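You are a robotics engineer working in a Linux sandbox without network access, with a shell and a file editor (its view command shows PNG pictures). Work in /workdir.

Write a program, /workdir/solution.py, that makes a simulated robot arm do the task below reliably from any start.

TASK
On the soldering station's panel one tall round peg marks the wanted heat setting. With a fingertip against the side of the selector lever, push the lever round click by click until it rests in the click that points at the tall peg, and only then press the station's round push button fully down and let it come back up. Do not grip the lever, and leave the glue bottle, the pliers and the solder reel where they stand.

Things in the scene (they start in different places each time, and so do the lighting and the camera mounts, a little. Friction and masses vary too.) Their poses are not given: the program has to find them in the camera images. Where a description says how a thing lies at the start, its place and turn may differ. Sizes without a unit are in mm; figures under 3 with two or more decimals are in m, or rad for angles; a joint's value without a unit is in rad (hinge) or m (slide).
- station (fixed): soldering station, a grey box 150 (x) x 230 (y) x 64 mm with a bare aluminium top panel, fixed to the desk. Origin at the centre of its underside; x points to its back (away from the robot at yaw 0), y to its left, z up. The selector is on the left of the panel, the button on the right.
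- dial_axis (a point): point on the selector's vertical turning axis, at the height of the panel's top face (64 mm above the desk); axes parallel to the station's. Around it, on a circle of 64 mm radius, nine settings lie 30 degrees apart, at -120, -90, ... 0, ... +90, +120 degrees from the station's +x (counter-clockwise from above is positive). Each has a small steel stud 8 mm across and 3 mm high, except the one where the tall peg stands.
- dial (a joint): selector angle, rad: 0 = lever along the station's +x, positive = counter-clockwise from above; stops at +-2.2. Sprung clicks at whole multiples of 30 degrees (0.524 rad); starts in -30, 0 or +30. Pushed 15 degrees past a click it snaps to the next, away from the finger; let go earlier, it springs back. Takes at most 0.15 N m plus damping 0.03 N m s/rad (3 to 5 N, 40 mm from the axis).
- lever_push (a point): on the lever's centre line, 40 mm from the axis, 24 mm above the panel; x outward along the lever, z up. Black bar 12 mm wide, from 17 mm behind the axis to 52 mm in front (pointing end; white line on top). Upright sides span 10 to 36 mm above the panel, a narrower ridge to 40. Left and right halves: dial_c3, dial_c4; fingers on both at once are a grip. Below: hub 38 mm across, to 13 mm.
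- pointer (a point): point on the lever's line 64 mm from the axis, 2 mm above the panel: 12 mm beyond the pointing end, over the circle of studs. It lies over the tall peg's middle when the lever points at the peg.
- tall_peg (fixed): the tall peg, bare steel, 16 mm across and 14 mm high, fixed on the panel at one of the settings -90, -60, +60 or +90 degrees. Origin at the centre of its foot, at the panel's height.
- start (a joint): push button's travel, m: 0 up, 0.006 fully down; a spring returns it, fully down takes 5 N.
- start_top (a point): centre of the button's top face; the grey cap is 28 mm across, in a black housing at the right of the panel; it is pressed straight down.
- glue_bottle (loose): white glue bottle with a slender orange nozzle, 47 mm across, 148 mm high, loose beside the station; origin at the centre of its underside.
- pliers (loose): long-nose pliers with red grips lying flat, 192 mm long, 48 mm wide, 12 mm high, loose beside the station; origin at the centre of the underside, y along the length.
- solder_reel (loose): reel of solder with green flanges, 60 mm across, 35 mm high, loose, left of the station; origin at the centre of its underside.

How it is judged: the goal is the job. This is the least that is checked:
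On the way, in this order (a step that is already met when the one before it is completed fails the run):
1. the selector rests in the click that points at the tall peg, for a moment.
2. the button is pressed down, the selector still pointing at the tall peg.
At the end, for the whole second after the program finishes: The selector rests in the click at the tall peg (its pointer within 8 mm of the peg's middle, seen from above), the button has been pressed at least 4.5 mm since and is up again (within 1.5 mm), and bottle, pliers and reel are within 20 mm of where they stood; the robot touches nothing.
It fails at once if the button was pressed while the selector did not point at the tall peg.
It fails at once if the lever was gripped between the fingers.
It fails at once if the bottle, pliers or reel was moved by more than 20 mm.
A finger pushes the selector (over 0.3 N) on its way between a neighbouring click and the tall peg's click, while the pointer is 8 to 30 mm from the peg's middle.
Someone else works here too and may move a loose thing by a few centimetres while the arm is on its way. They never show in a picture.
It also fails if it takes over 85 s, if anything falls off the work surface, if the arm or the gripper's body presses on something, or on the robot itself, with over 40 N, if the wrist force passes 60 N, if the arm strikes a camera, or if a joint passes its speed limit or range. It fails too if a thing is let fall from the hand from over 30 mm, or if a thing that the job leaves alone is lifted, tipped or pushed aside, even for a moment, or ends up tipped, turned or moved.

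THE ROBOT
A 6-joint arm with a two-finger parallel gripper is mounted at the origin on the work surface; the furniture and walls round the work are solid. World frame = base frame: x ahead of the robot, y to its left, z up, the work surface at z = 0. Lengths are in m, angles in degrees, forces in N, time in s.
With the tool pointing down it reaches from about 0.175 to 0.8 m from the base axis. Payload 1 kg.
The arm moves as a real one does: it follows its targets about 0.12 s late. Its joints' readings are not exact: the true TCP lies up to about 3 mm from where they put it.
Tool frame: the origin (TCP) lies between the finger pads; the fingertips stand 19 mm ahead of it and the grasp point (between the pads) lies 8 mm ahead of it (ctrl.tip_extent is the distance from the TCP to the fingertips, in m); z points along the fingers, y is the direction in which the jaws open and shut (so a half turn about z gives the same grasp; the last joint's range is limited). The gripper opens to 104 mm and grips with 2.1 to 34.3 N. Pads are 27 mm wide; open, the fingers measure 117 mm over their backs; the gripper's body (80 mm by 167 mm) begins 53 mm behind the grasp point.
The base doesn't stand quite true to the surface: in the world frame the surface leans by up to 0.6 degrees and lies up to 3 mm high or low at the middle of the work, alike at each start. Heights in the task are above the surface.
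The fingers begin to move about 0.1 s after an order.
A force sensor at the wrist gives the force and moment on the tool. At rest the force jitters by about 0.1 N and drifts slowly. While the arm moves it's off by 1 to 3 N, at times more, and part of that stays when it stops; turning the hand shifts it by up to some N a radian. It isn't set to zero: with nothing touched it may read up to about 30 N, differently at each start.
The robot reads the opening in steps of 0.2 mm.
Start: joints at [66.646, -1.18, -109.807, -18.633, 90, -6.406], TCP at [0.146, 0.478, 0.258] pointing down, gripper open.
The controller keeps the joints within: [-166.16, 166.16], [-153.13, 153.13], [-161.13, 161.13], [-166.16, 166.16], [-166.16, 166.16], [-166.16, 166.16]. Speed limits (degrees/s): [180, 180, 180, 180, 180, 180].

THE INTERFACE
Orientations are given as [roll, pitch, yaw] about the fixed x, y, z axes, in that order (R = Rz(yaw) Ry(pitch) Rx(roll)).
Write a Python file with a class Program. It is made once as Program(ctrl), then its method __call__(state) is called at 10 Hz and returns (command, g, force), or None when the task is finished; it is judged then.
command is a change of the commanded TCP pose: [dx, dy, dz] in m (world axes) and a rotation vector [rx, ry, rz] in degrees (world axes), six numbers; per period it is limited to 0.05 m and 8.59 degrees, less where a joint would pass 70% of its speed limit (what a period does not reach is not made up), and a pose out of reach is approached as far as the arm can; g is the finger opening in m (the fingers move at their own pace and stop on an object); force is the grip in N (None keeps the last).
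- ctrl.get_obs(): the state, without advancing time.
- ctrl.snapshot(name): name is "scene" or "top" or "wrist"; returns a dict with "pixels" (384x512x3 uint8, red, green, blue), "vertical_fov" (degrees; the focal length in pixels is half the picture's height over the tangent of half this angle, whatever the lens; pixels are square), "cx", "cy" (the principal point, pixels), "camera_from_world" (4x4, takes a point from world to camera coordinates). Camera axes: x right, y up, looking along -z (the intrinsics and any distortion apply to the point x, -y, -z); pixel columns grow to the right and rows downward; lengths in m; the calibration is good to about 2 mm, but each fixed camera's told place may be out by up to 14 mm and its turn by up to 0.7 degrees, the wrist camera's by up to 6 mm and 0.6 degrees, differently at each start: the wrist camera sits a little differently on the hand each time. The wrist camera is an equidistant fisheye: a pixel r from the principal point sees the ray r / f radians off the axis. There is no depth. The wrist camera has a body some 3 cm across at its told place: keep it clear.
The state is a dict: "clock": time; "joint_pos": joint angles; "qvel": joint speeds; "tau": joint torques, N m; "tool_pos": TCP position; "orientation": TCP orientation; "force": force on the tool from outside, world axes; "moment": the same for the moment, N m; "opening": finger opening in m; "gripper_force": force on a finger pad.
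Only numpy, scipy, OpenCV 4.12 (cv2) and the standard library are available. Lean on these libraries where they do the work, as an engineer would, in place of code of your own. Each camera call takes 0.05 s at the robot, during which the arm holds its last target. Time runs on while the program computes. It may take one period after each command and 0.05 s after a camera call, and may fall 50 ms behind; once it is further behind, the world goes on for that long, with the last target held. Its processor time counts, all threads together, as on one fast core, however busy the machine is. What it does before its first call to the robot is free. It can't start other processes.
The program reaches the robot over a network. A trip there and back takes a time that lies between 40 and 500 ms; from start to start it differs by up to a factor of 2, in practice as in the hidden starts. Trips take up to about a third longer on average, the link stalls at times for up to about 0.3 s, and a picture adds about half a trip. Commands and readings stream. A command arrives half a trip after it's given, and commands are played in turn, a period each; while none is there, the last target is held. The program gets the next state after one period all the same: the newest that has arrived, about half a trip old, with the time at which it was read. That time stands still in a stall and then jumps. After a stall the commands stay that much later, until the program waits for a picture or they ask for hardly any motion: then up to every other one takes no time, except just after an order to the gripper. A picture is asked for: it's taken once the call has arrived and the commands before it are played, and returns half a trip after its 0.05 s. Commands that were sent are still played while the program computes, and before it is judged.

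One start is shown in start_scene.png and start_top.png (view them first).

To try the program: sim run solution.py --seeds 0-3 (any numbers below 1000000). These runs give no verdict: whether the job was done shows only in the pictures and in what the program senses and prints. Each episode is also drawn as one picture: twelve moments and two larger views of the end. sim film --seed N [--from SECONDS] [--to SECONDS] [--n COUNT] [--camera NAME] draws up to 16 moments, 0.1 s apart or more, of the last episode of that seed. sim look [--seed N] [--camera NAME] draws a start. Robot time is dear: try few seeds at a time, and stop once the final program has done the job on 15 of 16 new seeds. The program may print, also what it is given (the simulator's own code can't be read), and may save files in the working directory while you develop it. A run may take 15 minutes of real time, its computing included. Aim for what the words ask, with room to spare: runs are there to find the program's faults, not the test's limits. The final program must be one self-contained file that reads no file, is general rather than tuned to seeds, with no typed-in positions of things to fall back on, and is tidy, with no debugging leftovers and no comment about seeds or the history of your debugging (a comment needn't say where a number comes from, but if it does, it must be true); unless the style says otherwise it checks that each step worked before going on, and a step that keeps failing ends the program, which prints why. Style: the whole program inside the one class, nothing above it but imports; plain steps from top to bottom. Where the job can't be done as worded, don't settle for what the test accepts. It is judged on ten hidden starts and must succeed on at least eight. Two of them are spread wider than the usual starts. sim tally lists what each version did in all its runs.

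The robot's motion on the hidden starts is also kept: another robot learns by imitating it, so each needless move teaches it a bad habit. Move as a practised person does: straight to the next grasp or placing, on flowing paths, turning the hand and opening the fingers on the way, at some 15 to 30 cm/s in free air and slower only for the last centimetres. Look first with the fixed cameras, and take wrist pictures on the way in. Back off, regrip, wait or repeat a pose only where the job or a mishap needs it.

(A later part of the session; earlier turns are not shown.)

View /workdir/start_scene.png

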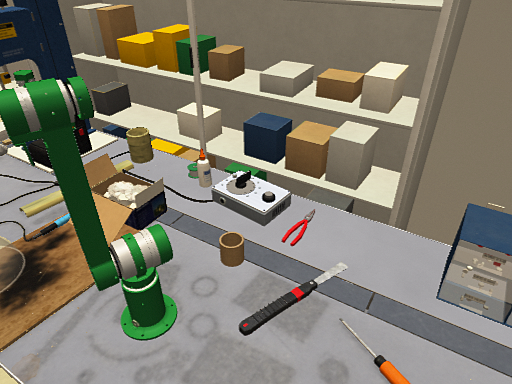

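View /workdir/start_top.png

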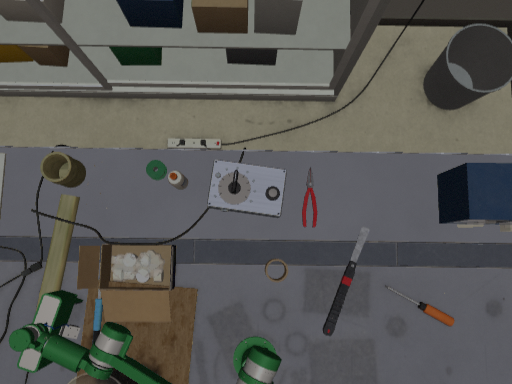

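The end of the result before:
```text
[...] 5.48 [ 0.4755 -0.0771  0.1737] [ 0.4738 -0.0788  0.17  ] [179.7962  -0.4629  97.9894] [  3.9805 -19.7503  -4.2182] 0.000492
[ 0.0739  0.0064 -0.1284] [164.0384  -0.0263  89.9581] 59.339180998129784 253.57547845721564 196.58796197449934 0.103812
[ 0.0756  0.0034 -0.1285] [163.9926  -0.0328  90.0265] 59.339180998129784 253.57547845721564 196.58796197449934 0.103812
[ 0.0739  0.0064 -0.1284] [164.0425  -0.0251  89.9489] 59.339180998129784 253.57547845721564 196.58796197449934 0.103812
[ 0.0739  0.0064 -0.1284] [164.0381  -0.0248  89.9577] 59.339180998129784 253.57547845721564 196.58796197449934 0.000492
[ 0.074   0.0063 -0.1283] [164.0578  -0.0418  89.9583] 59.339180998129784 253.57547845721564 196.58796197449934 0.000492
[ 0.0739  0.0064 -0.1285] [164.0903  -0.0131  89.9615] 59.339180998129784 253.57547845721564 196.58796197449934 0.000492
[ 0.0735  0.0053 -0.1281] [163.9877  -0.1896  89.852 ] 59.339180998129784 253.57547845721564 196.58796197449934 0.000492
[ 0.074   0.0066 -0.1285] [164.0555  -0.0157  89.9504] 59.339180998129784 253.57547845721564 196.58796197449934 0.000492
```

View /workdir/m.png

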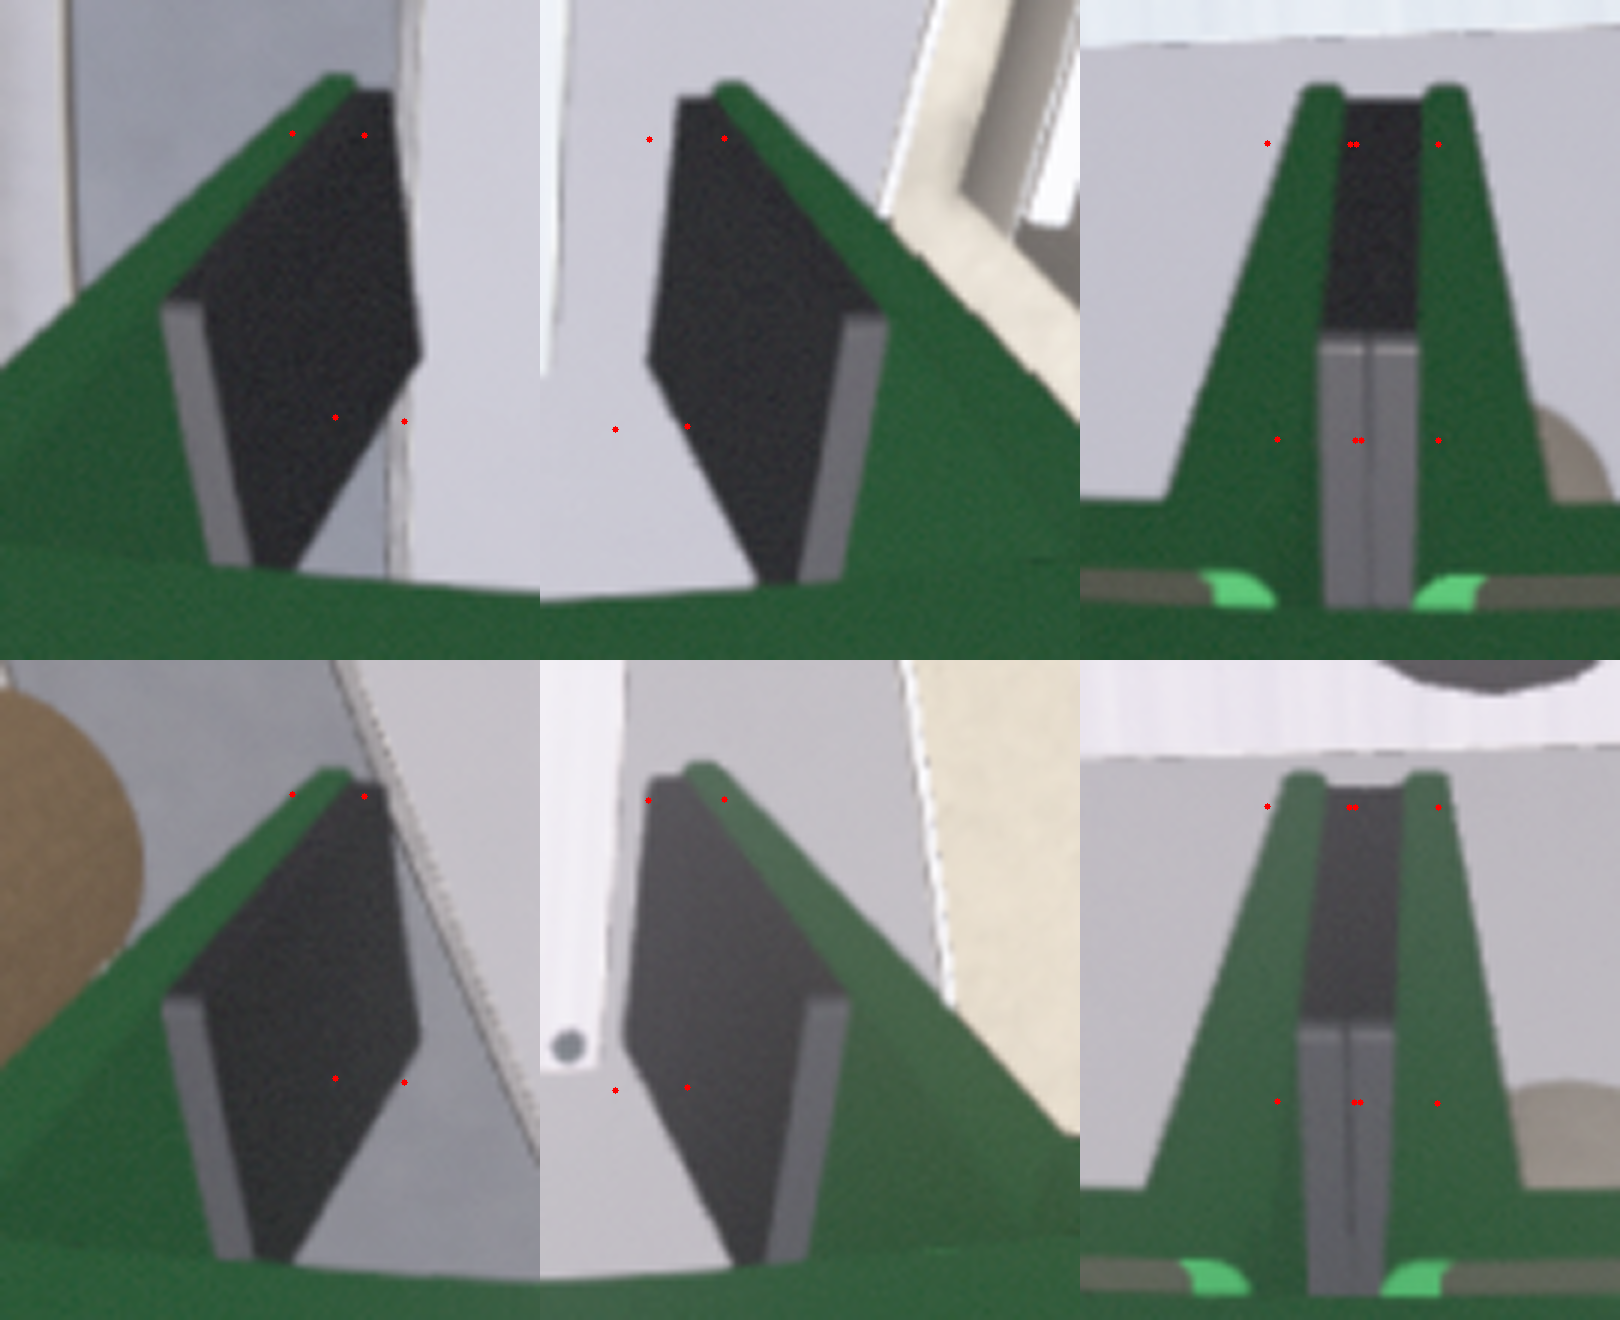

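```bash
cd /workdir; cat > a2.py <<'E'
import pickle,cv2,numpy as np,glob,p1
from scipy.spatial.transform import Rotation as Rot
from scipy.optimize import least_squares
np.set_printoptions(precision=2,suppress=True,linewidth=150)
def TT(st):
    T=np.eye(4);T[:3,:3]=Rot.from_euler('xyz',st['orientation'],degrees=True).as_matrix();T[:3,3]=st['tool_pos'];return T
def H(v):
    T=np.eye(4);T[:3,:3]=Rot.from_rotvec(v[3:6],degrees=True).as_matrix();T[:3,3]=np.array(v[:3])/1e3;return T
def proj(s,T,P,fs=1):
    s=dict(s,camera_from_world=T); c=np.array([s['cx'],s['cy']]); return (p1.Program.project(s,P,1)-c)*fs+c
def cent(g,u,r,dark=True):
    u=np.array(u,float)
    for _ in range(6):
        n=int(r*2)+1; p=cv2.getRectSubPix(g,(2*n+1,2*n+1),tuple(u)); y,x=np.mgrid[-n:n+1,-n:n+1]; m=np.hypot(x,y)<r
        lo,hi=np.percentile(p[m],[10,90]); w=np.clip(((hi-p) if dark else (p-lo))/(hi-lo+1e-6)*2-.5,0,1)*m; u+=[(w*x).sum()/w.sum(),(w*y).sum()/w.sum()]
    return u
def tips(s,Tt,op):
    im=s['pixels'].astype('f'); gr=(im[...,1]-np.maximum(im[...,0],im[...,2])); out=[]
    gr=cv2.resize(cv2.GaussianBlur(gr,None,.6),None,fx=4,fy=4)
    for sg in(-1,1):
        u=proj(s,Tt,np.array([.015,sg*(op/2+.005),.019]))*4; x,y=u.astype(int); m=gr[y-80:y+80,x-80:x+80]>11
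        yy,xx=np.nonzero(m); k=yy<yy.min()+6; out.append([(xx[k].mean()+x-80+.5)/4-.5,(yy.min()+y-80)/4-.5])
    return np.array(out)
init={0:[(684-512,45),(841-512,39),(703-512,274),(839-512,269)],1:[(699-512,51),(852-512,49),(713-512,278),(847-512,274)]}
def model(m):
    a=np.radians(np.arange(-120,121,30))
    return np.vstack([[[-m[0],m[1],m[7]],[m[0],m[1],m[7]],[-m[0],-m[1],m[7]],[m[0],-m[1],m[7]]],np.c_[m[2]+64*np.cos(a),m[3]+64*np.sin(a),0*a+2],[m[4:7]]])/1e3
for k,f in enumerate(sorted(glob.glob('d/p1_*'))):
    p,l=pickle.load(open(f,'rb')); Tt=p[1][1]['camera_from_world']@TT(p[1][2])
    W=[q for q in p[2:] if q[0]=='wrist']; m0=np.array([69,109,0,40,0,-80,20,.5]); s=W[1][1]
    r=least_squares(lambda v:(proj(s,s['camera_from_world']@H(v),model(m0)[:4])-init[k]).ravel(),[500,0,64,0,0,0])
    v=np.r_[r.x,np.zeros(6),m0,1]
    cam=lambda v,s:Tt@np.linalg.inv(H(v[6:12]))@np.linalg.inv(Tt)@s['camera_from_world']@H(v[:6])
    obs=[(1,i,init[k][i]) for i in range(4)]+[(1,8,[(830-512,117),(842-512,126)][k]),(1,13,[(761-512,256),(772-512,262)][k]),(5,13,[(367,916-768),(369,905-768)][k])]
    def res(v):
        M=model(v[12:20]); return np.r_[np.ravel([proj(W[j][1],cam(v,W[j][1]),M[i],v[20])-u for j,i,u in obs]),v[6:9]/10,v[9:12]/2,(v[12:20]-m0)/30,(v[20]-1)*10,v[3:5]/3]
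    obs+=[(5,i,u) for i,u in enumerate([[(120,229),(103,61),(387,220),(390,48)],[(120,216),(107,47),(388,209),(391,37)]][k])]
    for it in range(3):
        r=least_squares(res,v,loss='soft_l1',f_scale=.4); v=r.x
        if it==2:break
        obs=[]
        for j,q in enumerate(W):
            g=cv2.cvtColor(q[1]['pixels'],cv2.COLOR_RGB2GRAY).astype('f'); T=cam(v,q[1]); M=model(v[12:20])
            for i,P in enumerate(M):
                u=proj(q[1],T,P,v[20]); sc=.337/np.linalg.norm(T[:3,:3]@P+T[:3,3])
                if i==[11,10][k] or not(12<u[0]<500 and 12<u[1]<(285 if j<2 else 222)):continue
                obs.append((j,i,cent(g,u,sc*(4.8 if i<4 else 6.5 if i<13 else 16),i<13)))
    e=r.fun[:2*len(obs)].reshape(-1,2); J=np.array([o[0] for o in obs])
    print('station',v[:6],'mount',v[6:12],'\nmodel',v[12:20],'f %.4f'%v[20]); print([ (e[J==j].mean(0),round(e[J==j].std(0).mean(),2)) for j in range(7)])
    Tc=Tt@np.linalg.inv(H(v[6:12]))
    for q in (p[1],p[3]):
        u=tips(q[1],Tt,.1038); print(u.ravel(),least_squares(lambda t:(proj(s,Tc,np.array([[t[0],t[1]-56.7,t[2]],[t[0],t[1]+56.7,t[2]]])/1e3,v[20])-u).ravel(),[14,0,19]).x)
    im=p[7][1]['pixels'].astype('f'); gr=cv2.resize(cv2.GaussianBlur(im[...,1]-np.maximum(im[...,0],im[...,2]),None,.6),None,fx=4,fy=4)[840:1000,900:1140]>11
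    n,lab=cv2.connectedComponents(gr.astype('u1')); xs=[]
    for i in range(1,n):
        yy,xx=np.nonzero(lab==i); xs.append(xx[yy<yy.min()+6].mean()/4)
    print('closed half gap mm',np.ptp(xs)/.337*.160/2)
    ims=[]
    for z in(0,.04,v[18]/1e3):
        X,Y=np.meshgrid(np.arange(-80,80,.333),np.arange(120,-120,-.333)); ims.append(cv2.remap(s['pixels'],proj(s,cam(v,s),np.dstack([X/1e3,Y/1e3,0*X+z]),v[20]).astype('f'),None,2)[...,::-1])
    cv2.imwrite(f'm{k}.png',np.hstack(ims))
E
python3 a2.py
```

View /workdir/m0.png

```text
station [476.75 -57.65  60.83  -0.21   0.03  10.95] mount [-5.16 -2.35 -0.06  0.01  0.08 -0.71] 
model [ 65.95 106.2   -7.97  37.99  -7.84 -79.52  26.69   2.38] f 0.9998
[(array([ 0.21, -0.07]), np.float64(0.62)), (array([ 0.08, -0.05]), np.float64(0.34)), (array([ 1.28, -0.28]), np.float64(2.36)), (array([0.01, 0.06]), np.float64(0.07)), (array([-0.02,  0.1 ]), np.float64(0.19)), (array([0.08, 0.05]), np.float64(0.25)), (array([-1.24, -0.04]), np.float64(2.06))]
[130.68 221.5  361.65 223.25] [13.04 -0.08 20.47]
[130.66 222.25 361.73 223.5 ] [12.83 -0.06 20.33]
closed half gap mm 4.8726268416220995
station [523.74 -30.1   58.99  -0.19   0.07 -14.29] mount [-2.05 -0.98 -0.   -0.15  0.26 -0.13] 
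model [ 65.9  106.14  -8.04  37.95  -8.   -79.28  27.57   2.43] f 0.9994
[(array([ 0.81, -0.24]), np.float64(1.8)), (array([ 0.83, -0.24]), np.float64(1.87)), (array([ 1.06, -0.33]), np.float64(2.11)), (array([-0.04,  0.14]), np.float64(0.07)), (array([0.03, 0.1 ]), np.float64(0.32)), (array([0.07, 0.04]), np.float64(0.27)), (array([-1.02,  0.04]), np.float64(2.24))]
[129.91 227.   357.04 227.25] [12.98  0.03 22.28]
[129.78 227.75 357.23 227.5 ] [12.83  0.05 21.97]
closed half gap mm 4.807773947024191
```

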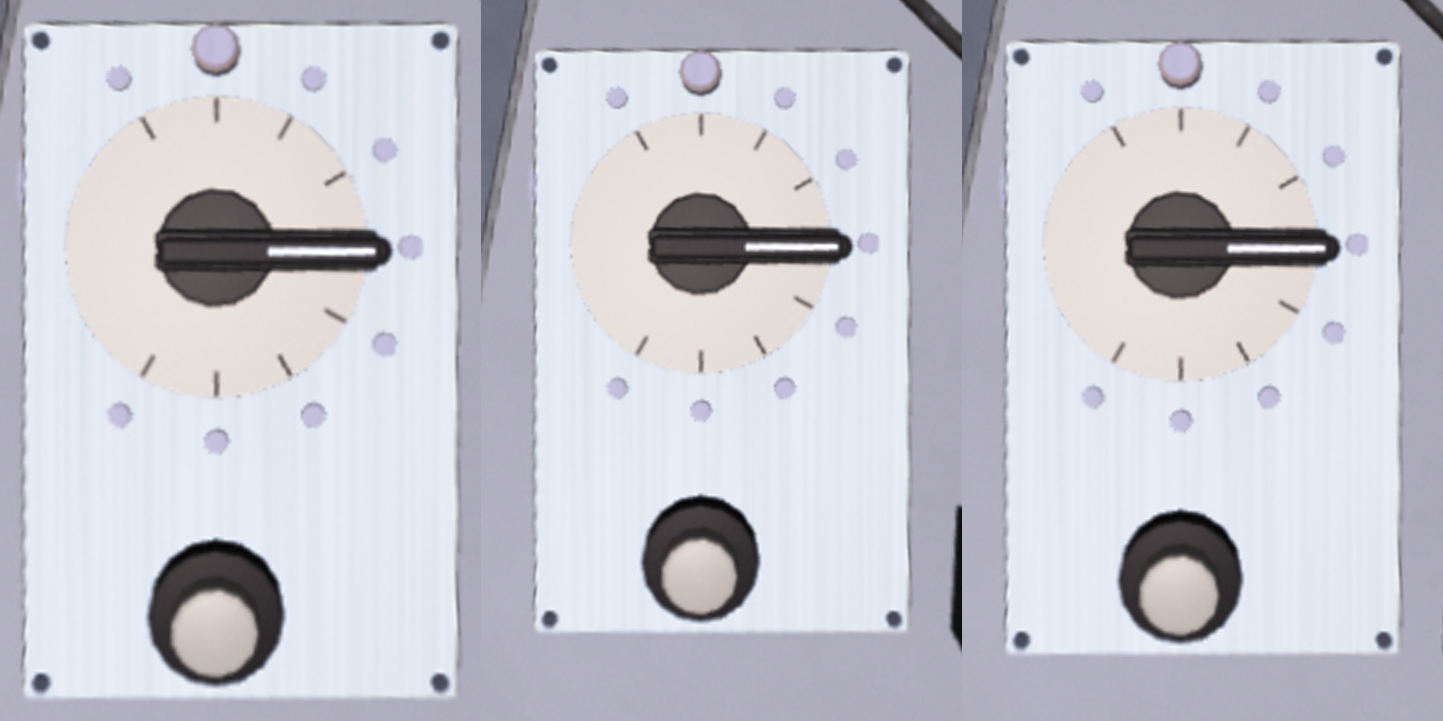

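```bash
cd /workdir; cat > solution.py <<'E'
import cv2
import numpy as np
from scipy.ndimage import map_coordinates, uniform_filter1d
from scipy.optimize import least_squares
from scipy.spatial.transform import Rotation


class Program:
    """Pushes the selector round to the tall peg with shut fingers, then presses the button.

    Lengths are in m, angles in degrees. The panel frame has its origin on the selector's axis
    in the panel's top face, and the station's axes. The hand keeps one heading over the
    station, its narrow side facing the things that stand to the left and right.
    """

    PERIOD = 0.1
    TRIES = 3

    # The station's shape, in the panel frame.
    PANEL_MIDDLE = np.array([0.008, -0.038])
    SCREWS = np.array([[x, y, 0.002] for x in (-0.058, 0.074) for y in (-0.144, 0.068)])
    BUTTON = np.array([0.0, -0.118, 0.026])
    BUTTON_TRAVEL = 0.006
    STUD_CIRCLE = 0.064
    PEG_SETTINGS = (-90, -60, 60, 90)
    LEVER_HALF_WIDTH = 0.006
    LEVER_TOP = 0.040

    # The hand; heights are those of the fingertips above the panel.
    TIP_HALF_SIZE = np.array([0.007, 0.0135])  # shut fingers, along the panel's x and y
    LOOK_POINT = np.array([0.008, -0.028, 0.170])  # whole panel in view between open fingers
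    PUSH_RADIUS = 0.034
    PUSH_HEIGHT = 0.022  # above the hub and the peg, on the lever's upright side
    CLEAR_HEIGHT = 0.058
    FAST, BRISK, CAREFUL, PUSHING, PRESSING = 0.30, 0.18, 0.08, 0.045, 0.02  # m/s

    class Failed(Exception):
        """A step did not work."""

    def __init__(self, ctrl):
        self.ctrl = ctrl
        self.state = ctrl.get_obs()
        self.target = np.array(self.state["tool_pos"], float)  # commanded TCP position
        self.heading = self.state["orientation"][2]  # commanded yaw
        self.opening = self.state["opening"]
        self.script = self.job()

    def __call__(self, state):
        self.state = state
        try:
            return next(self.script, None)
        except self.Failed as why:
            print("Stopped:", why)
            return None

    # ---------------------------------------------------------------- the steps

    def job(self):
        # 1. Find the station from above, and the wrist camera's true seat on the hand.
        self.panel = self.retry(self.find_station)
        self.mount = self.retry(self.calibrate_wrist_camera)

        # 2. Fly in and read the panel: its exact place, the peg, the lever and the button.
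        wanted, lever, button = yield from self.read_panel()
        print(f"Peg at {wanted}, lever at {lever:.0f} degrees.")

        # 3. Shut the fingers on the way down, push the lever round and see where it rests.
        self.opening = 0.0
        for _ in range(self.TRIES):
            yield from self.push_lever(lever, wanted)
            lever = self.retry(lambda: self.find_lever(self.wrist_picture()))
            print(f"Lever rests at {lever:.0f} degrees.")
            if abs(lever - wanted) < 8:
                break
        else:
            raise self.Failed("the lever does not come to rest at the tall peg")

        # 4. Press the button to its stop and let it up again.
        yield from self.press_button(button)
        print("Button pressed and released.")

    def read_panel(self):
        for attempt in range(self.TRIES):
            view = self.LOOK_POINT + attempt * np.array([0.0, -0.02, 0.01])
            yield from self.move([(view, self.FAST)], turn=True)
            picture = self.wrist_picture()
            try:
                self.panel = self.fit_panel(picture)
                found = self.find_peg(picture), self.find_lever(picture), self.find_button(picture)
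            except self.Failed as why:
                print("Looking again:", why)
                continue
            # The arm sags at the start; here it stands at its target.
            self.state = self.ctrl.get_obs()
            self.target = np.array(self.state["tool_pos"], float)
            return found
        raise self.Failed("the wrist camera cannot read the panel")

    def push_lever(self, lever, wanted):
        """One sweep: down beside the lever, round through the clicks, and up again."""
        sense = np.sign(wanted - lever)
        angles = np.linspace(lever, wanted - 2 * sense, 25)
        entry = self.beside_lever(lever, sense, gap=0.008)
        leave = self.beside_lever(wanted, sense, gap=0.005)
        path = [([*entry[:2], self.CLEAR_HEIGHT + 0.02], self.BRISK),
                ([*entry[:2], self.CLEAR_HEIGHT - 0.01], self.BRISK),
                (entry, self.CAREFUL)]
        path += [(self.beside_lever(angle, sense), self.PUSHING) for angle in angles]
        path += [([*leave[:2], self.CLEAR_HEIGHT], self.CAREFUL)]
        if not (yield from self.move(path, force_limit=20)):
            print("The fingers met something hard; lifting off.")
            yield from self.lift()

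    def beside_lever(self, angle, sense, gap=0.0):
        """Where the fingertips' middle is when they stand `gap` off the lever's trailing side."""
        ahead = self.polar(1.0, angle + 90 * sense, 0.0)
        reach = self.LEVER_HALF_WIDTH + self.TIP_HALF_SIZE @ np.abs(ahead[:2]) + gap
        return self.polar(self.PUSH_RADIUS, angle, self.PUSH_HEIGHT) - reach * ahead

    def press_button(self, button):
        """Press until the force is well over the spring's 5 N: the button is at its stop."""
        up = np.array([0.0, 0.0, 1.0])
        free = self.state["force"][2]
        yield from self.move([([*button[:2], self.CLEAR_HEIGHT], self.BRISK),
                              (button + 0.003 * up, self.CAREFUL),
                              (button - (self.BUTTON_TRAVEL - 0.002) * up, self.PRESSING)],
                             force_limit=20)
        lowest = self.target[2] - 0.008
        while self.state["force"][2] - free < 9 and self.target[2] > lowest:
            yield self.command(self.target - 0.0003 * up, self.heading)
        force = self.state["force"][2] - free
        depth = button[2] - self.fingertips(self.state["tool_pos"])[2]
        yield from self.lift()
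        if force < 9 or depth < self.BUTTON_TRAVEL / 2:
            raise self.Failed(f"the button's stop was not felt ({force:.0f} N, {depth * 1e3:.1f} mm)")

    def retry(self, look):
        for _ in range(self.TRIES - 1):
            try:
                return look()
            except self.Failed as why:
                print("Looking again:", why)
        return look()

    # ---------------------------------------------------------------- moving

    def move(self, path, turn=False, force_limit=np.inf):
        """Carry the fingertips through (panel point, speed) pairs with rounded corners and eased
        ends, squaring the hand to the panel if `turn`. Returns False if a force cut it short."""
        tip = [0.0, 0.0, self.ctrl.tip_extent]
        points = np.array([self.target] + [self.apply(self.panel, p) + tip for p, _ in path])
        lengths = np.linalg.norm(np.diff(points, axis=0), axis=1)
        times = np.r_[0.0, np.cumsum(lengths / [speed for _, speed in path])]
        square = np.degrees(np.arctan2(self.panel[1, 0], self.panel[0, 0])) + 90
        headings = np.interp(times, times[[0, -1]], [self.heading, square if turn else self.heading])

        fine = 10  # samples per period
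        blend = (0.6 if turn else 0.3) / self.PERIOD
        periods = int(np.ceil(times[-1] / self.PERIOD + blend))
        clock = (np.arange(periods * fine + 1) / fine - blend / 2) * self.PERIOD
        poses = np.column_stack([np.interp(clock, times, c) for c in (*points.T, headings)])
        poses = uniform_filter1d(poses, round(blend * fine) + 1, axis=0, mode="nearest")

        free = np.array(self.state["force"])
        for pose in poses[fine::fine]:
            if np.linalg.norm(self.state["force"] - free) > force_limit:
                return False
            yield self.command(pose[:3], pose[3])
        return True

    def lift(self):
        x, y, _ = self.fingertips(self.state["tool_pos"])
        yield from self.move([([x, y, self.CLEAR_HEIGHT + 0.01], self.BRISK)])

    def command(self, target, heading):
        change = np.r_[target - self.target, 0.0, 0.0, heading - self.heading]
        self.target, self.heading = target, heading
        return change, self.opening, 15.0

    def fingertips(self, tcp):
        return self.apply(np.linalg.inv(self.panel), np.subtract(tcp, [0, 0, self.ctrl.tip_extent]))

    # ---------------------------------------------------------------- seeing

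    def find_station(self):
        """Rough panel frame: match a light plate with a black hub and ring in the top picture."""
        step, half, height = 0.003, 46, 0.064
        desk = self.grid(np.arange(0.1, 0.95, step), np.arange(-0.6, 0.6, step), height + 0.006)
        plan = self.sample(self.ctrl.snapshot("top"), desk, np.eye(4)).mean(-1)
        span = np.arange(-half, half + 1) * step
        best, panel = 0.4, None
        for yaw in range(-60, 61, 3):
            frame = self.pose([0, 0, 0, 0, 0, yaw])
            box = self.apply(frame.T, self.grid(span, span, 0.0))[..., :2]
            model = np.where((np.abs(box) < [0.072, 0.112]).all(-1), 1.0, 0.7).astype(np.float32)
            spot = box + self.PANEL_MIDDLE
            model[np.linalg.norm(spot, axis=-1) < 0.019] = 0
            model[np.abs(np.linalg.norm(spot - self.BUTTON[:2], axis=-1) - 0.018) < 0.004] = 0
            match = cv2.matchTemplate(plan, model, cv2.TM_CCOEFF_NORMED)
            _, score, _, (column, row) = cv2.minMaxLoc(match)
            if score > best:
                frame[:3, 3] = [*desk[row + half, column + half, :2], height]
                frame[:2, 3] -= frame[:2, :2] @ self.PANEL_MIDDLE
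                best, panel = score, frame
        if panel is None:
            raise self.Failed("no station in the top picture")
        return panel

    def calibrate_wrist_camera(self):
        """Correction to the told camera pose that puts the two green fingertips where seen."""
        picture = dict(self.ctrl.snapshot("wrist"), fisheye=True)
        state = self.ctrl.get_obs()
        tool = self.pose([*state["tool_pos"], *state["orientation"]])
        side = state["opening"] / 2 + 0.0048
        corners = self.apply(tool, [[0.013, y, self.ctrl.tip_extent] for y in (-side, side)])

        red, green, blue = cv2.split(picture["pixels"].astype(np.float32))
        greenness = cv2.GaussianBlur(green - np.maximum(red, blue), None, 0.6)
        around = np.arange(-25, 25, 0.25)
        seen = []
        for u, v in self.project(picture, corners):
            columns, rows = np.meshgrid(u + around, v + around)
            mask = map_coordinates(greenness, [rows, columns], order=1) > 11
            count, labels, stats, _ = cv2.connectedComponentsWithStats(mask.astype(np.uint8))
            if count < 2:
                raise self.Failed("no fingertip in the wrist picture")
            finger = labels == 1 + stats[1:, cv2.CC_STAT_AREA].argmax()
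            top = rows[finger].min()
            seen.append([columns[finger & (rows < top + 1.5)].mean(), top])

        leeway = np.array([0.003] * 3 + [0.3] * 3)

        def misfit(shift):
            moved = self.pose(shift * leeway) @ picture["camera_from_world"]
            error = self.project(dict(picture, camera_from_world=moved), corners) - seen
            return np.r_[error.ravel() / 0.3, shift]

        shift = least_squares(misfit, np.zeros(6)).x
        if np.abs(shift).max() > 3.5:
            raise self.Failed("the fingertips are not where the wrist camera should see them")
        return self.pose(shift * leeway)

    def wrist_picture(self):
        shot = self.ctrl.snapshot("wrist")
        self.state = self.ctrl.get_obs()
        return dict(shot, fisheye=True, camera_from_world=self.mount @ shot["camera_from_world"])

    def fit_panel(self, picture):
        """Exact panel frame, fitted to the corner screws and the studs."""
        step = 0.001
        marks = np.vstack([self.SCREWS, self.polar(self.STUD_CIRCLE, np.arange(-120, 121, 30), 0.002)])
        area = self.grid(np.arange(-0.15, 0.16, step), np.arange(-0.22, 0.15, step), 0.002)
        plan = self.sample(picture, area, self.panel).mean(-1)
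        dots = np.maximum(-self.disc_match(plan, 3, 5.5), -self.disc_match(plan, 4, 6.5))

        # Slide and turn the pattern of marks over the dark dots.
        slack, reach = 4, 45
        near = cv2.dilate(np.clip(dots, 0, 1) ** 3, np.ones((2 * slack - 1,) * 2, np.uint8))
        trials = []
        for yaw in np.arange(-8, 8.1, 1):
            turned = self.apply(self.pose([0, 0, 0, 0, 0, yaw]), marks)
            cells = np.round((turned - area[0, 0])[:, :2] / step).astype(int) - reach
            votes = sum(near[i:i + 2 * reach, j:j + 2 * reach] for i, j in cells)
            _, score, _, (j, i) = cv2.minMaxLoc(cv2.GaussianBlur(votes, None, 1.5))
            trials.append((score, cells + [i, j]))
        cells = max(trials, key=lambda trial: trial[0])[1]

        # Take each mark's dot and fit the frame in the picture itself.
        known, seen = [], []
        for mark, (i, j) in zip(marks, cells):
            window = np.s_[i - slack:i + slack + 1, j - slack:j + slack + 1]
            if dots[window].max() > 0.65:
                weights = np.clip(dots[window] - 0.75 * dots[window].max(), 0, None)
                known.append(mark)
                seen.append(np.average(area[window].reshape(-1, 3), 0, weights.ravel()))
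        if len(known) < 6:
            raise self.Failed("too few screws and studs in view")
        seen = self.project(picture, self.apply(self.panel, seen))

        def misfit(shift):
            error = self.project(picture, self.apply(self.panel @ self.pose(shift), known)) - seen
            return np.r_[error.ravel(), 0.6 * shift[3:5]]

        fit = least_squares(misfit, np.zeros(6), loss="soft_l1", f_scale=0.5, x_scale="jac")
        if np.median(np.abs(fit.fun)) > 0.7 or abs(fit.x[2]) > 0.012:
            raise self.Failed("the screws and studs do not fit the panel")
        return self.panel @ self.pose(fit.x)

    def find_peg(self, picture):
        """The setting whose outline is a peg's rather than a stud's."""
        def outline(setting, radius, height):
            radii = radius + np.linspace(-0.002, 0.002, 5)[:, None]
            rings = self.polar(radii, np.arange(0, 360, 10), height)
            centre = self.polar(self.STUD_CIRCLE, setting, 0.0)
            colours = self.sample(picture, centre + rings, self.panel)
            return np.median(np.linalg.norm(np.ptp(colours, axis=0), axis=-1)) + 1

        scores = [outline(s, 0.008, 0.012) / outline(s, 0.0035, 0.003) for s in self.PEG_SETTINGS]
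        if max(scores) < 1.5 * sorted(scores)[-2]:
            raise self.Failed("no setting stands out as the tall peg")
        return self.PEG_SETTINGS[np.argmax(scores)]

    def find_lever(self, picture):
        """The lever's angle: where a white line runs outward with black on both sides."""
        angles = np.arange(-130, 130.1, 0.5)[:, None]
        line = self.polar(np.linspace(0.020, 0.042, 12), angles, self.LEVER_TOP)
        across = self.polar(0.0035, angles + 90, 0.0)
        left, middle, right = (self.sample(picture, line + side * across, self.panel).mean(-1)
                               for side in (1, 0, -1))
        contrast = (middle - np.maximum(left, right)).mean(1)
        if contrast.max() < 50:
            raise self.Failed("the lever's white line is not in view")
        return angles[contrast.argmax(), 0]

    def find_button(self, picture):
        """Middle of the button's top: a light cap in a black ring."""
        step = 0.0005
        span = np.arange(-0.03, 0.03, step)
        area = self.BUTTON + self.grid(span, span, 0.0)
        plan = self.sample(picture, area, self.panel).mean(-1)
        _, score, _, (j, i) = cv2.minMaxLoc(self.disc_match(plan, 0.0135 / step, 0.016 / step))
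        if score < 0.5:
            raise self.Failed("the button is not in view")
        return area[i, j]

    @staticmethod
    def disc_match(image, radius, outer):
        """Per pixel, the correlation with a light disc in a dark ring (radii in pixels)."""
        half = int(outer)
        distance = np.hypot(*np.mgrid[-half:half + 1, -half:half + 1])
        mask = (distance <= outer) / np.sum(distance <= outer)
        disc = np.clip(radius + 0.5 - distance, 0, 1)
        disc -= np.sum(disc * mask)
        image = image.astype(float)
        variance = cv2.filter2D(image ** 2, -1, mask) - cv2.filter2D(image, -1, mask) ** 2
        noise = 4.0
        return cv2.filter2D(image, -1, disc * mask) / np.sqrt((variance + noise) * np.sum(disc ** 2 * mask))

    # ---------------------------------------------------------------- geometry

    def sample(self, picture, points, frame):
        """The picture's colours at a 2-D array of points given in `frame`."""
        pixels = self.project(picture, self.apply(frame, points)).astype(np.float32)
        return cv2.remap(picture["pixels"].astype(np.float32), pixels, None, cv2.INTER_LINEAR,
                         borderMode=cv2.BORDER_REPLICATE)

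    def project(self, picture, points):
        ray = self.apply(picture["camera_from_world"], points) * [1, -1, -1]
        focal = len(picture["pixels"]) / 2 / np.tan(np.radians(picture["vertical_fov"]) / 2)
        flat = ray[..., :2] / ray[..., 2:]
        if picture.get("fisheye"):
            radius = np.linalg.norm(flat, axis=-1, keepdims=True) + 1e-12
            flat = flat * np.arctan(radius) / radius
        return focal * flat + [picture["cx"], picture["cy"]]

    @staticmethod
    def pose(values):
        """4x4 transform from x, y, z, roll, pitch, yaw."""
        frame = np.eye(4)
        frame[:3, :3] = Rotation.from_euler("xyz", values[3:], degrees=True).as_matrix()
        frame[:3, 3] = values[:3]
        return frame

    @staticmethod
    def apply(frame, points):
        return np.asarray(points) @ frame[:3, :3].T + frame[:3, 3]

    @staticmethod
    def polar(radius, angle, height):
        angle = np.radians(angle)
        return np.stack(np.broadcast_arrays(radius * np.cos(angle), radius * np.sin(angle), height), -1)

    @staticmethod
    def grid(xs, ys, height):
        return np.stack(np.broadcast_arrays(xs[:, None], ys, height), -1)
E
cat > off.py <<'E'
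import pickle,glob,numpy as np,sys,time
from solution import Program
np.set_printoptions(precision=2,suppress=True,linewidth=170)
show={'find_station':lambda l:('top %.2f'%l['best']),'calibrate_wrist_camera':lambda l:('mount',l['shift'][:3]*3),'fit_panel':lambda l:('marks',len(l['known']),l['fit'].x*[1e3,1e3,1e3,1,1,1],'res %.2f'%np.abs(l['fit'].fun).max()),
'find_peg':lambda l:('peg',np.array(l['scores'])),'find_lever':lambda l:'line %.0f'%l['contrast'].max(),'find_button':lambda l:'btn %.2f'%l['score']}
def prof(f,e,a):
    if e=='return' and f.f_code.co_name in show:
        try: print('  ',show[f.f_code.co_name](f.f_locals),end='')
        except KeyError: print('??')
sys.setprofile(prof)
class C:
    tip_extent=.019
    def __init__(s,p): s.p=p; s.i=-1
    def get_obs(s): return s.p[max(s.i,0)][2]
    def snapshot(s,n): s.i+=1; return s.p[s.i][1]
for f in sys.argv[1:]:
    p=[q for q in pickle.load(open(f,'rb'))[0] if q[0]!='scene']; P=Program(C(p)); print(f,end='')
    P.panel=P.find_station(); P.mount=P.calibrate_wrist_camera(); w=P.wrist_picture(); P.panel=P.fit_panel(w);print()
    print(' ->',P.panel[:3,3]*1e3,P.find_peg(w),P.find_lever(w),P.find_button(w)*1e3)
    for q in p[3:]:
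        try: print(' lever',P.find_lever(P.wrist_picture()),end='')
        except P.Failed as e: print(' fail',end='')
    print()
E
python3 off.py d/p1_*
```

```text
d/p1_471.pkl   top 0.76   ('mount', array([ 2.23,  4.89, -0.08]))   ('marks', 12, array([ 0.56, -1.56, -2.26, -0.71,  0.18,  1.47]), 'res 0.86')
   ('peg', array([0.1 , 0.09, 0.14, 4.83], dtype=float32))   line 208   btn 0.91 -> [461.95 -22.17  61.74] 90 -1.0 [   0. -116.   26.]
   line 206 lever -0.5   line 214 lever -0.5   line 210 lever -0.5   line 1 fail   line 217 lever 0.5   line 86 lever 1.0
d/p1_507.pkl   top 0.75   ('mount', array([ 0.82,  2.51, -2.77]))   ('marks', 11, array([13.16, -3.54, -2.61, -0.66,  0.03,  0.5 ]), 'res 0.39')
   ('peg', array([0.05, 0.07, 5.08, 0.11], dtype=float32))   line 188   btn 0.91 -> [524.9    7.95  61.39] 60 0.0 [   0. -116.   26.]
   line 188 lever -0.5   line 198 lever 0.0   line 193 lever -0.5   line 1 fail   line 209 lever 1.5   line 82 lever 2.0
```

```bash
cd /workdir; sed -i 's/0.6 \* shift\[3:5\]/2 * shift[3:5]/' solution.py
cat > wrap.txt <<'E'

import pickle
Base=Program
class Rec:
    def __init__(s,c): s.c=c; s.tip_extent=c.tip_extent; s.pics=[]
    def get_obs(s): return s.c.get_obs()
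    def snapshot(s,n):
        p=s.c.snapshot(n); s.pics.append((n,p,s.c.get_obs())); return p
class Program(Base):
    def __init__(s,c): s.log=[]; super().__init__(Rec(c))
    def __call__(s,st):
        r=super().__call__(st); s.log.append((st,s.target.copy()))
        if r is None:
            n='d/r_%d_%d.pkl'%tuple(s.panel[:2,3]*1e3); print(n); pickle.dump((s.ctrl.pics,s.log,s.panel),open(n,'wb'))
        return r
E
cat > lg.py <<'E'
import pickle,sys,numpy as np
np.set_printoptions(precision=1,suppress=True,linewidth=170,floatmode='fixed')
p,l,T=pickle.load(open(sys.argv[1],'rb')); f=lambda x:T[:3,:3].T@(x-[0,0,.019]-T[:3,3])*1e3
f0=p[2][2]['force']
for st,t in l[18:]: print('%.2f'%st['clock'],f(t),f(st['tool_pos']),T[:3,:3].T@(st['force']-f0),'%.0f'%(st['opening']*1e3))
print(st['orientation'])
E
cat solution.py wrap.txt > dbg.py; sim run dbg.py --seeds 5; python3 lg.py d/r_*; python3 off.py d/r_*
```

```text
seed 5: ran (13.34 s, 0.19 s of it while the program computed)
  peaks (forces smoothed over 0.04 s; joint_speed as a share of its limit): {'wrist_N': 16.76, 'joint_speed': 0.33}
  printed:
    Peg at 90, lever at -0 degrees.
    Lever rests at 91 degrees.
    Button pressed and released.
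    d/r_461_-22.pkl
seed 5 drawn, picture: /workdir/pics/film_4_5.png
1 run
2.42 [-44.2 101.1 173.0] [-84.4 205.4 175.4] [-1.9 -2.6 -0.5] 104
2.52 [-33.1  73.3 172.7] [-73.4 177.7 175.1] [ 0.2 -0.7 -0.6] 104
2.62 [-22.2  45.8 172.5] [-62.4 149.9 175.0] [0.8 0.9 0.5] 104
2.72 [-12.8  22.2 172.3] [-51.3 122.1 174.8] [0.8 0.9 0.4] 104
2.81 [ -5.3   3.2 172.2] [-41.2  96.4 174.7] [1.6 0.3 0.6] 104
2.92 [  0.5 -11.2 172.1] [-29.4  66.1 174.6] [ 1.5 -1.3 -0.7] 104
3.02 [  4.4 -21.1 172.0] [-19.6  38.9 174.4] [ 1.5 -1.0  0.6] 104
3.12 [  6.5 -26.4 172.0] [-11.2  16.9 174.2] [-0.4 -1.6 -0.0] 104
3.22 [  6.9 -27.4 172.0] [ -4.4  -0.7 174.1] [ 2.0 -1.2  1.5] 104
3.32 [  8.9 -25.5 171.5] [  0.6 -13.7 174.0] [-0.7 -1.2  1.9] 104
3.77 [ 11.2 -25.7 162.8] [  8.2 -25.6 174.6] [ 0.2 -0.4 -0.4] 104
3.88 [ 15.0 -26.1 148.5] [  8.3 -25.8 174.6] [ 0.2 -0.5 -0.3] 104
3.98 [ 19.6 -26.5 131.1] [  9.0 -26.2 174.2] [ 0.3 -0.4  0.1] 102
4.08 [ 24.3 -27.0 113.7] [ 11.0 -26.7 171.0] [1.4 0.1 1.0] 79
4.17 [ 28.7 -27.4  96.3] [ 13.4 -26.8 160.7] [ 0.0 -0.7  0.8] 51
4.28 [ 31.8 -27.7  78.7] [ 17.2 -27.1 146.1] [-0.4  0.8  0.3] 23
4.38 [ 33.5 -27.8  62.0] [ 21.6 -27.5 129.1] [ 2.0 -1.6  0.6] 3
4.47 [ 33.8 -27.9  48.3] [ 25.7 -27.9 113.1] [-0.0  2.0  0.2] 0
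4.57 [ 33.8 -27.9  37.9] [ 29.8 -28.3  95.7] [0.6 0.7 0.2] 0
4.67 [ 33.8 -27.6  30.2] [ 32.9 -28.5  76.9] [ 1.3  0.0 -1.2] 0
4.78 [ 33.8 -26.0  25.0] [ 34.2 -28.6  60.9] [-1.4  0.1 -0.2] 0
4.88 [ 34.0 -23.1  22.3] [ 34.5 -28.6  47.8] [-1.3  1.1 -0.5] 0
4.97 [ 35.0 -19.0  22.0] [ 34.6 -28.5  37.7] [-0.7  0.8 -1.2] 0
5.07 [ 36.5 -14.9  22.0] [ 34.5 -27.9  30.8] [ 0.4  0.7 -0.2] 0
5.17 [ 38.2 -10.8  22.0] [ 34.4 -25.8  25.4] [ 0.7 -0.5  0.5] 0
5.28 [39.3 -6.4 22.0] [ 34.8 -22.6  23.1] [ 0.4 -0.3 -0.3] 0
5.38 [39.8 -2.0 22.0] [ 35.9 -18.7  22.5] [ 0.1  0.2 -0.4] 0
5.47 [39.7  2.5 22.0] [ 36.1 -17.9  22.4] [-2.2 -6.1  2.0] 0
5.58 [39.0  6.9 22.0] [ 37.0 -14.2  22.1] [-1.2 -5.1  1.3] 0
5.67 [37.7 11.2 22.0] [38.6 -7.6 21.8] [-0.3 -2.8 -1.0] 0
5.78 [35.9 15.3 22.0] [40.3 -0.5 21.8] [0.5 0.2 0.6] 0
5.88 [33.7 19.1 22.0] [40.1  1.1 22.0] [ 1.3 -5.5 -0.7] 0
5.97 [30.9 22.6 22.0] [38.9  4.8 21.9] [ 0.3 -5.0  0.2] 0
6.08 [27.8 25.8 22.0] [37.8 11.2 21.8] [ 0.6 -2.5  0.7] 0
6.17 [24.2 28.5 22.0] [35.9 17.7 21.4] [ 0.8 -0.6 -0.1] 0
6.28 [20.4 30.8 22.0] [33.7 22.1 21.6] [ 0.0  0.6 -0.6] 0
6.38 [17.4 32.5 23.6] [31.1 23.5 22.0] [ 4.6 -1.6 -3.5] 0
6.47 [15.8 33.4 27.8] [27.5 25.9 22.0] [ 3.3 -1.3 -2.6] 0
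6.58 [15.8 33.7 34.6] [23.6 28.1 22.0] [ 1.3 -1.7 -0.5] 0
6.67 [16.6 33.8 42.6] [20.1 30.9 22.6] [ 1.0 -0.5  0.4] 0
6.78 [17.3 33.9 50.1] [17.7 33.0 25.0] [-0.6  0.0 -0.6] 0
6.88 [17.7 34.0 55.2] [16.2 33.9 29.4] [ 0.9  0.7 -0.6] 0
6.97 [18.0 34.0 57.7] [15.3 34.1 35.2] [ 0.2  0.1 -1.1] 0
7.08 [18.0 34.0 58.0] [16.4 33.9 43.4] [-0.5 -0.3 -0.2] 0
7.17 [17.6 30.8 58.0] [17.4 33.6 50.5] [-0.9  0.5  0.5] 0
7.58 [16.5 21.9 58.0] [18.1 33.6 57.9] [ 0.3 -0.2 -0.2] 0
7.68 [14.8  7.2 58.0] [18.2 33.6 58.0] [ 0.0 -0.1 -0.4] 0
7.78 [ 12.6 -10.7  58.0] [18.3 33.4 58.1] [ 0.4 -0.3 -0.2] 0
7.88 [ 10.5 -28.6  58.0] [17.7 28.6 58.4] [ 1.3 -0.7  0.2] 0
7.97 [  8.3 -46.4  58.0] [16.8 18.4 59.1] [ 1.2  1.0 -0.0] 0
8.08 [  6.2 -64.3  58.0] [14.9  1.1 59.2] [ 1.1 -0.8 -0.1] 0
8.18 [  4.1 -82.2  58.0] [ 12.8 -16.5  59.2] [ 1.1 -0.4 -0.6] 0
8.28 [  2.1 -98.8  57.4] [ 10.6 -34.5  59.2] [ 0.5  0.0 -0.7] 0
8.38 [   0.7 -110.0   54.5] [  8.3 -52.7  59.2] [ 0.2 -0.0 -2.2] 0
8.48 [   0.1 -115.4   48.9] [  6.0 -71.0  59.2] [0.4 0.0 0.4] 0
8.58 [  -0.0 -116.0   41.1] [  3.5 -89.4  59.0] [1.9 1.1 0.4] 0
8.68 [  -0.0 -116.0   34.2] [   1.3 -104.0   57.1] [ 0.9 -1.4 -1.2] 0
8.78 [  -0.0 -116.0   29.1] [   0.4 -112.6   52.9] [ 1.6 -0.8  0.5] 0
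8.88 [  -0.0 -116.0   26.0] [   0.9 -116.5   47.3] [ 0.4 -0.0  0.9] 0
8.98 [  -0.0 -116.0   24.1] [   1.0 -117.0   40.1] [-0.3 -0.5  0.5] 0
9.08 [  -0.0 -116.0   22.8] [   1.0 -116.3   33.4] [-0.3 -0.2  0.6] 0
9.18 [  -0.0 -116.0   22.1] [   0.7 -116.2   29.1] [ 0.2 -0.0  0.6] 0
9.28 [  -0.0 -116.0   22.0] [   0.6 -116.2   25.9] [-0.1 -0.2  0.1] 0
9.38 [   0.0 -116.0   21.7] [   0.6 -116.3   24.2] [-0.7  0.9  1.5] 0
9.48 [   0.0 -116.0   21.4] [   0.6 -116.3   23.3] [-1.3  0.5  2.0] 0
9.58 [   0.0 -116.0   21.1] [   0.7 -116.3   22.8] [-1.3  0.5  2.3] 0
9.68 [   0.0 -116.0   20.8] [   0.7 -116.3   22.5] [-0.8  0.3  2.8] 0
9.78 [   0.0 -116.0   20.5] [   0.6 -116.3   22.2] [-0.5  0.2  2.7] 0
9.88 [   0.0 -116.0   20.2] [   0.6 -116.3   21.8] [-1.0  0.9  3.0] 0
9.98 [   0.0 -116.0   19.9] [   0.6 -116.3   21.5] [-0.6  0.5  3.0] 0
10.08 [   0.0 -116.0   19.6] [   0.6 -116.3   21.2] [-0.7  0.2  3.1] 0
10.18 [   0.0 -116.0   19.3] [   0.6 -116.3   20.9] [-0.2  0.6  3.3] 0
10.28 [   0.0 -116.0   19.0] [   0.6 -116.3   20.6] [-0.6  0.1  3.1] 0
10.38 [   0.0 -116.0   18.7] [   0.6 -116.3   20.3] [-0.5  0.4  3.6] 0
10.48 [   0.0 -116.0   18.4] [   0.6 -116.3   20.0] [-0.5  0.6  3.6] 0
10.58 [   0.0 -116.0   18.1] [   0.6 -116.3   19.7] [-0.4  0.4  3.8] 0
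10.68 [   0.0 -116.0   17.8] [   0.6 -116.3   19.4] [-0.7  0.7  4.0] 0
10.78 [   0.0 -116.0   17.5] [   0.6 -116.3   19.0] [-0.2  0.3  4.6] 0
10.88 [   0.0 -116.0   17.2] [   0.6 -116.3   18.7] [-0.8  0.2  4.9] 0
10.97 [   0.0 -116.0   16.9] [   0.6 -116.3   18.5] [-0.4  0.7  4.9] 0
11.08 [   0.0 -116.0   16.6] [   0.7 -116.3   18.4] [-2.1  1.5  7.5] 0
11.18 [   0.0 -116.0   16.3] [   0.7 -116.3   18.3] [-3.5  2.2  8.9] 0
11.28 [   0.0 -116.0   19.5] [   0.7 -116.4   18.3] [-5.1  3.2 10.7] 0
11.38 [   0.2 -116.1   28.5] [   0.7 -116.3   18.2] [-6.1  4.0 12.4] 0
11.48 [   0.4 -116.2   43.2] [   0.7 -116.4   18.2] [-7.5  4.6 14.1] 0
11.58 [   0.6 -116.3   57.3] [   0.6 -116.3   18.4] [0.9 0.1 5.2] 0
11.68 [   0.7 -116.3   65.5] [   0.1 -116.3   22.3] [ 2.8 -1.4  2.9] 0
11.78 [   0.7 -116.4   68.0] [  -2.3 -115.6   29.8] [-1.0 -0.1 -1.0] 0
11.88 [   0.7 -116.4   68.0] [  -2.4 -116.6   43.2] [ 0.2 -1.5  0.6] 0
[-179.5   -0.4   99.0]
d/r_461_-22.pkl   top 0.76   ('mount', array([ 2.22,  4.84, -0.01]))   ('marks', 12, array([ 0.3 , -1.62, -2.09, -0.27,  0.04,  1.43]), 'res 0.62')
   ('peg', array([0.1 , 0.09, 0.1 , 9.61], dtype=float32))   line 202   btn 0.91 -> [461.71 -22.28  61.91] 90 -0.5 [   0. -116.   26.]
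   line 219 lever 91.0
```

View /workdir/pics/film_4_5.png

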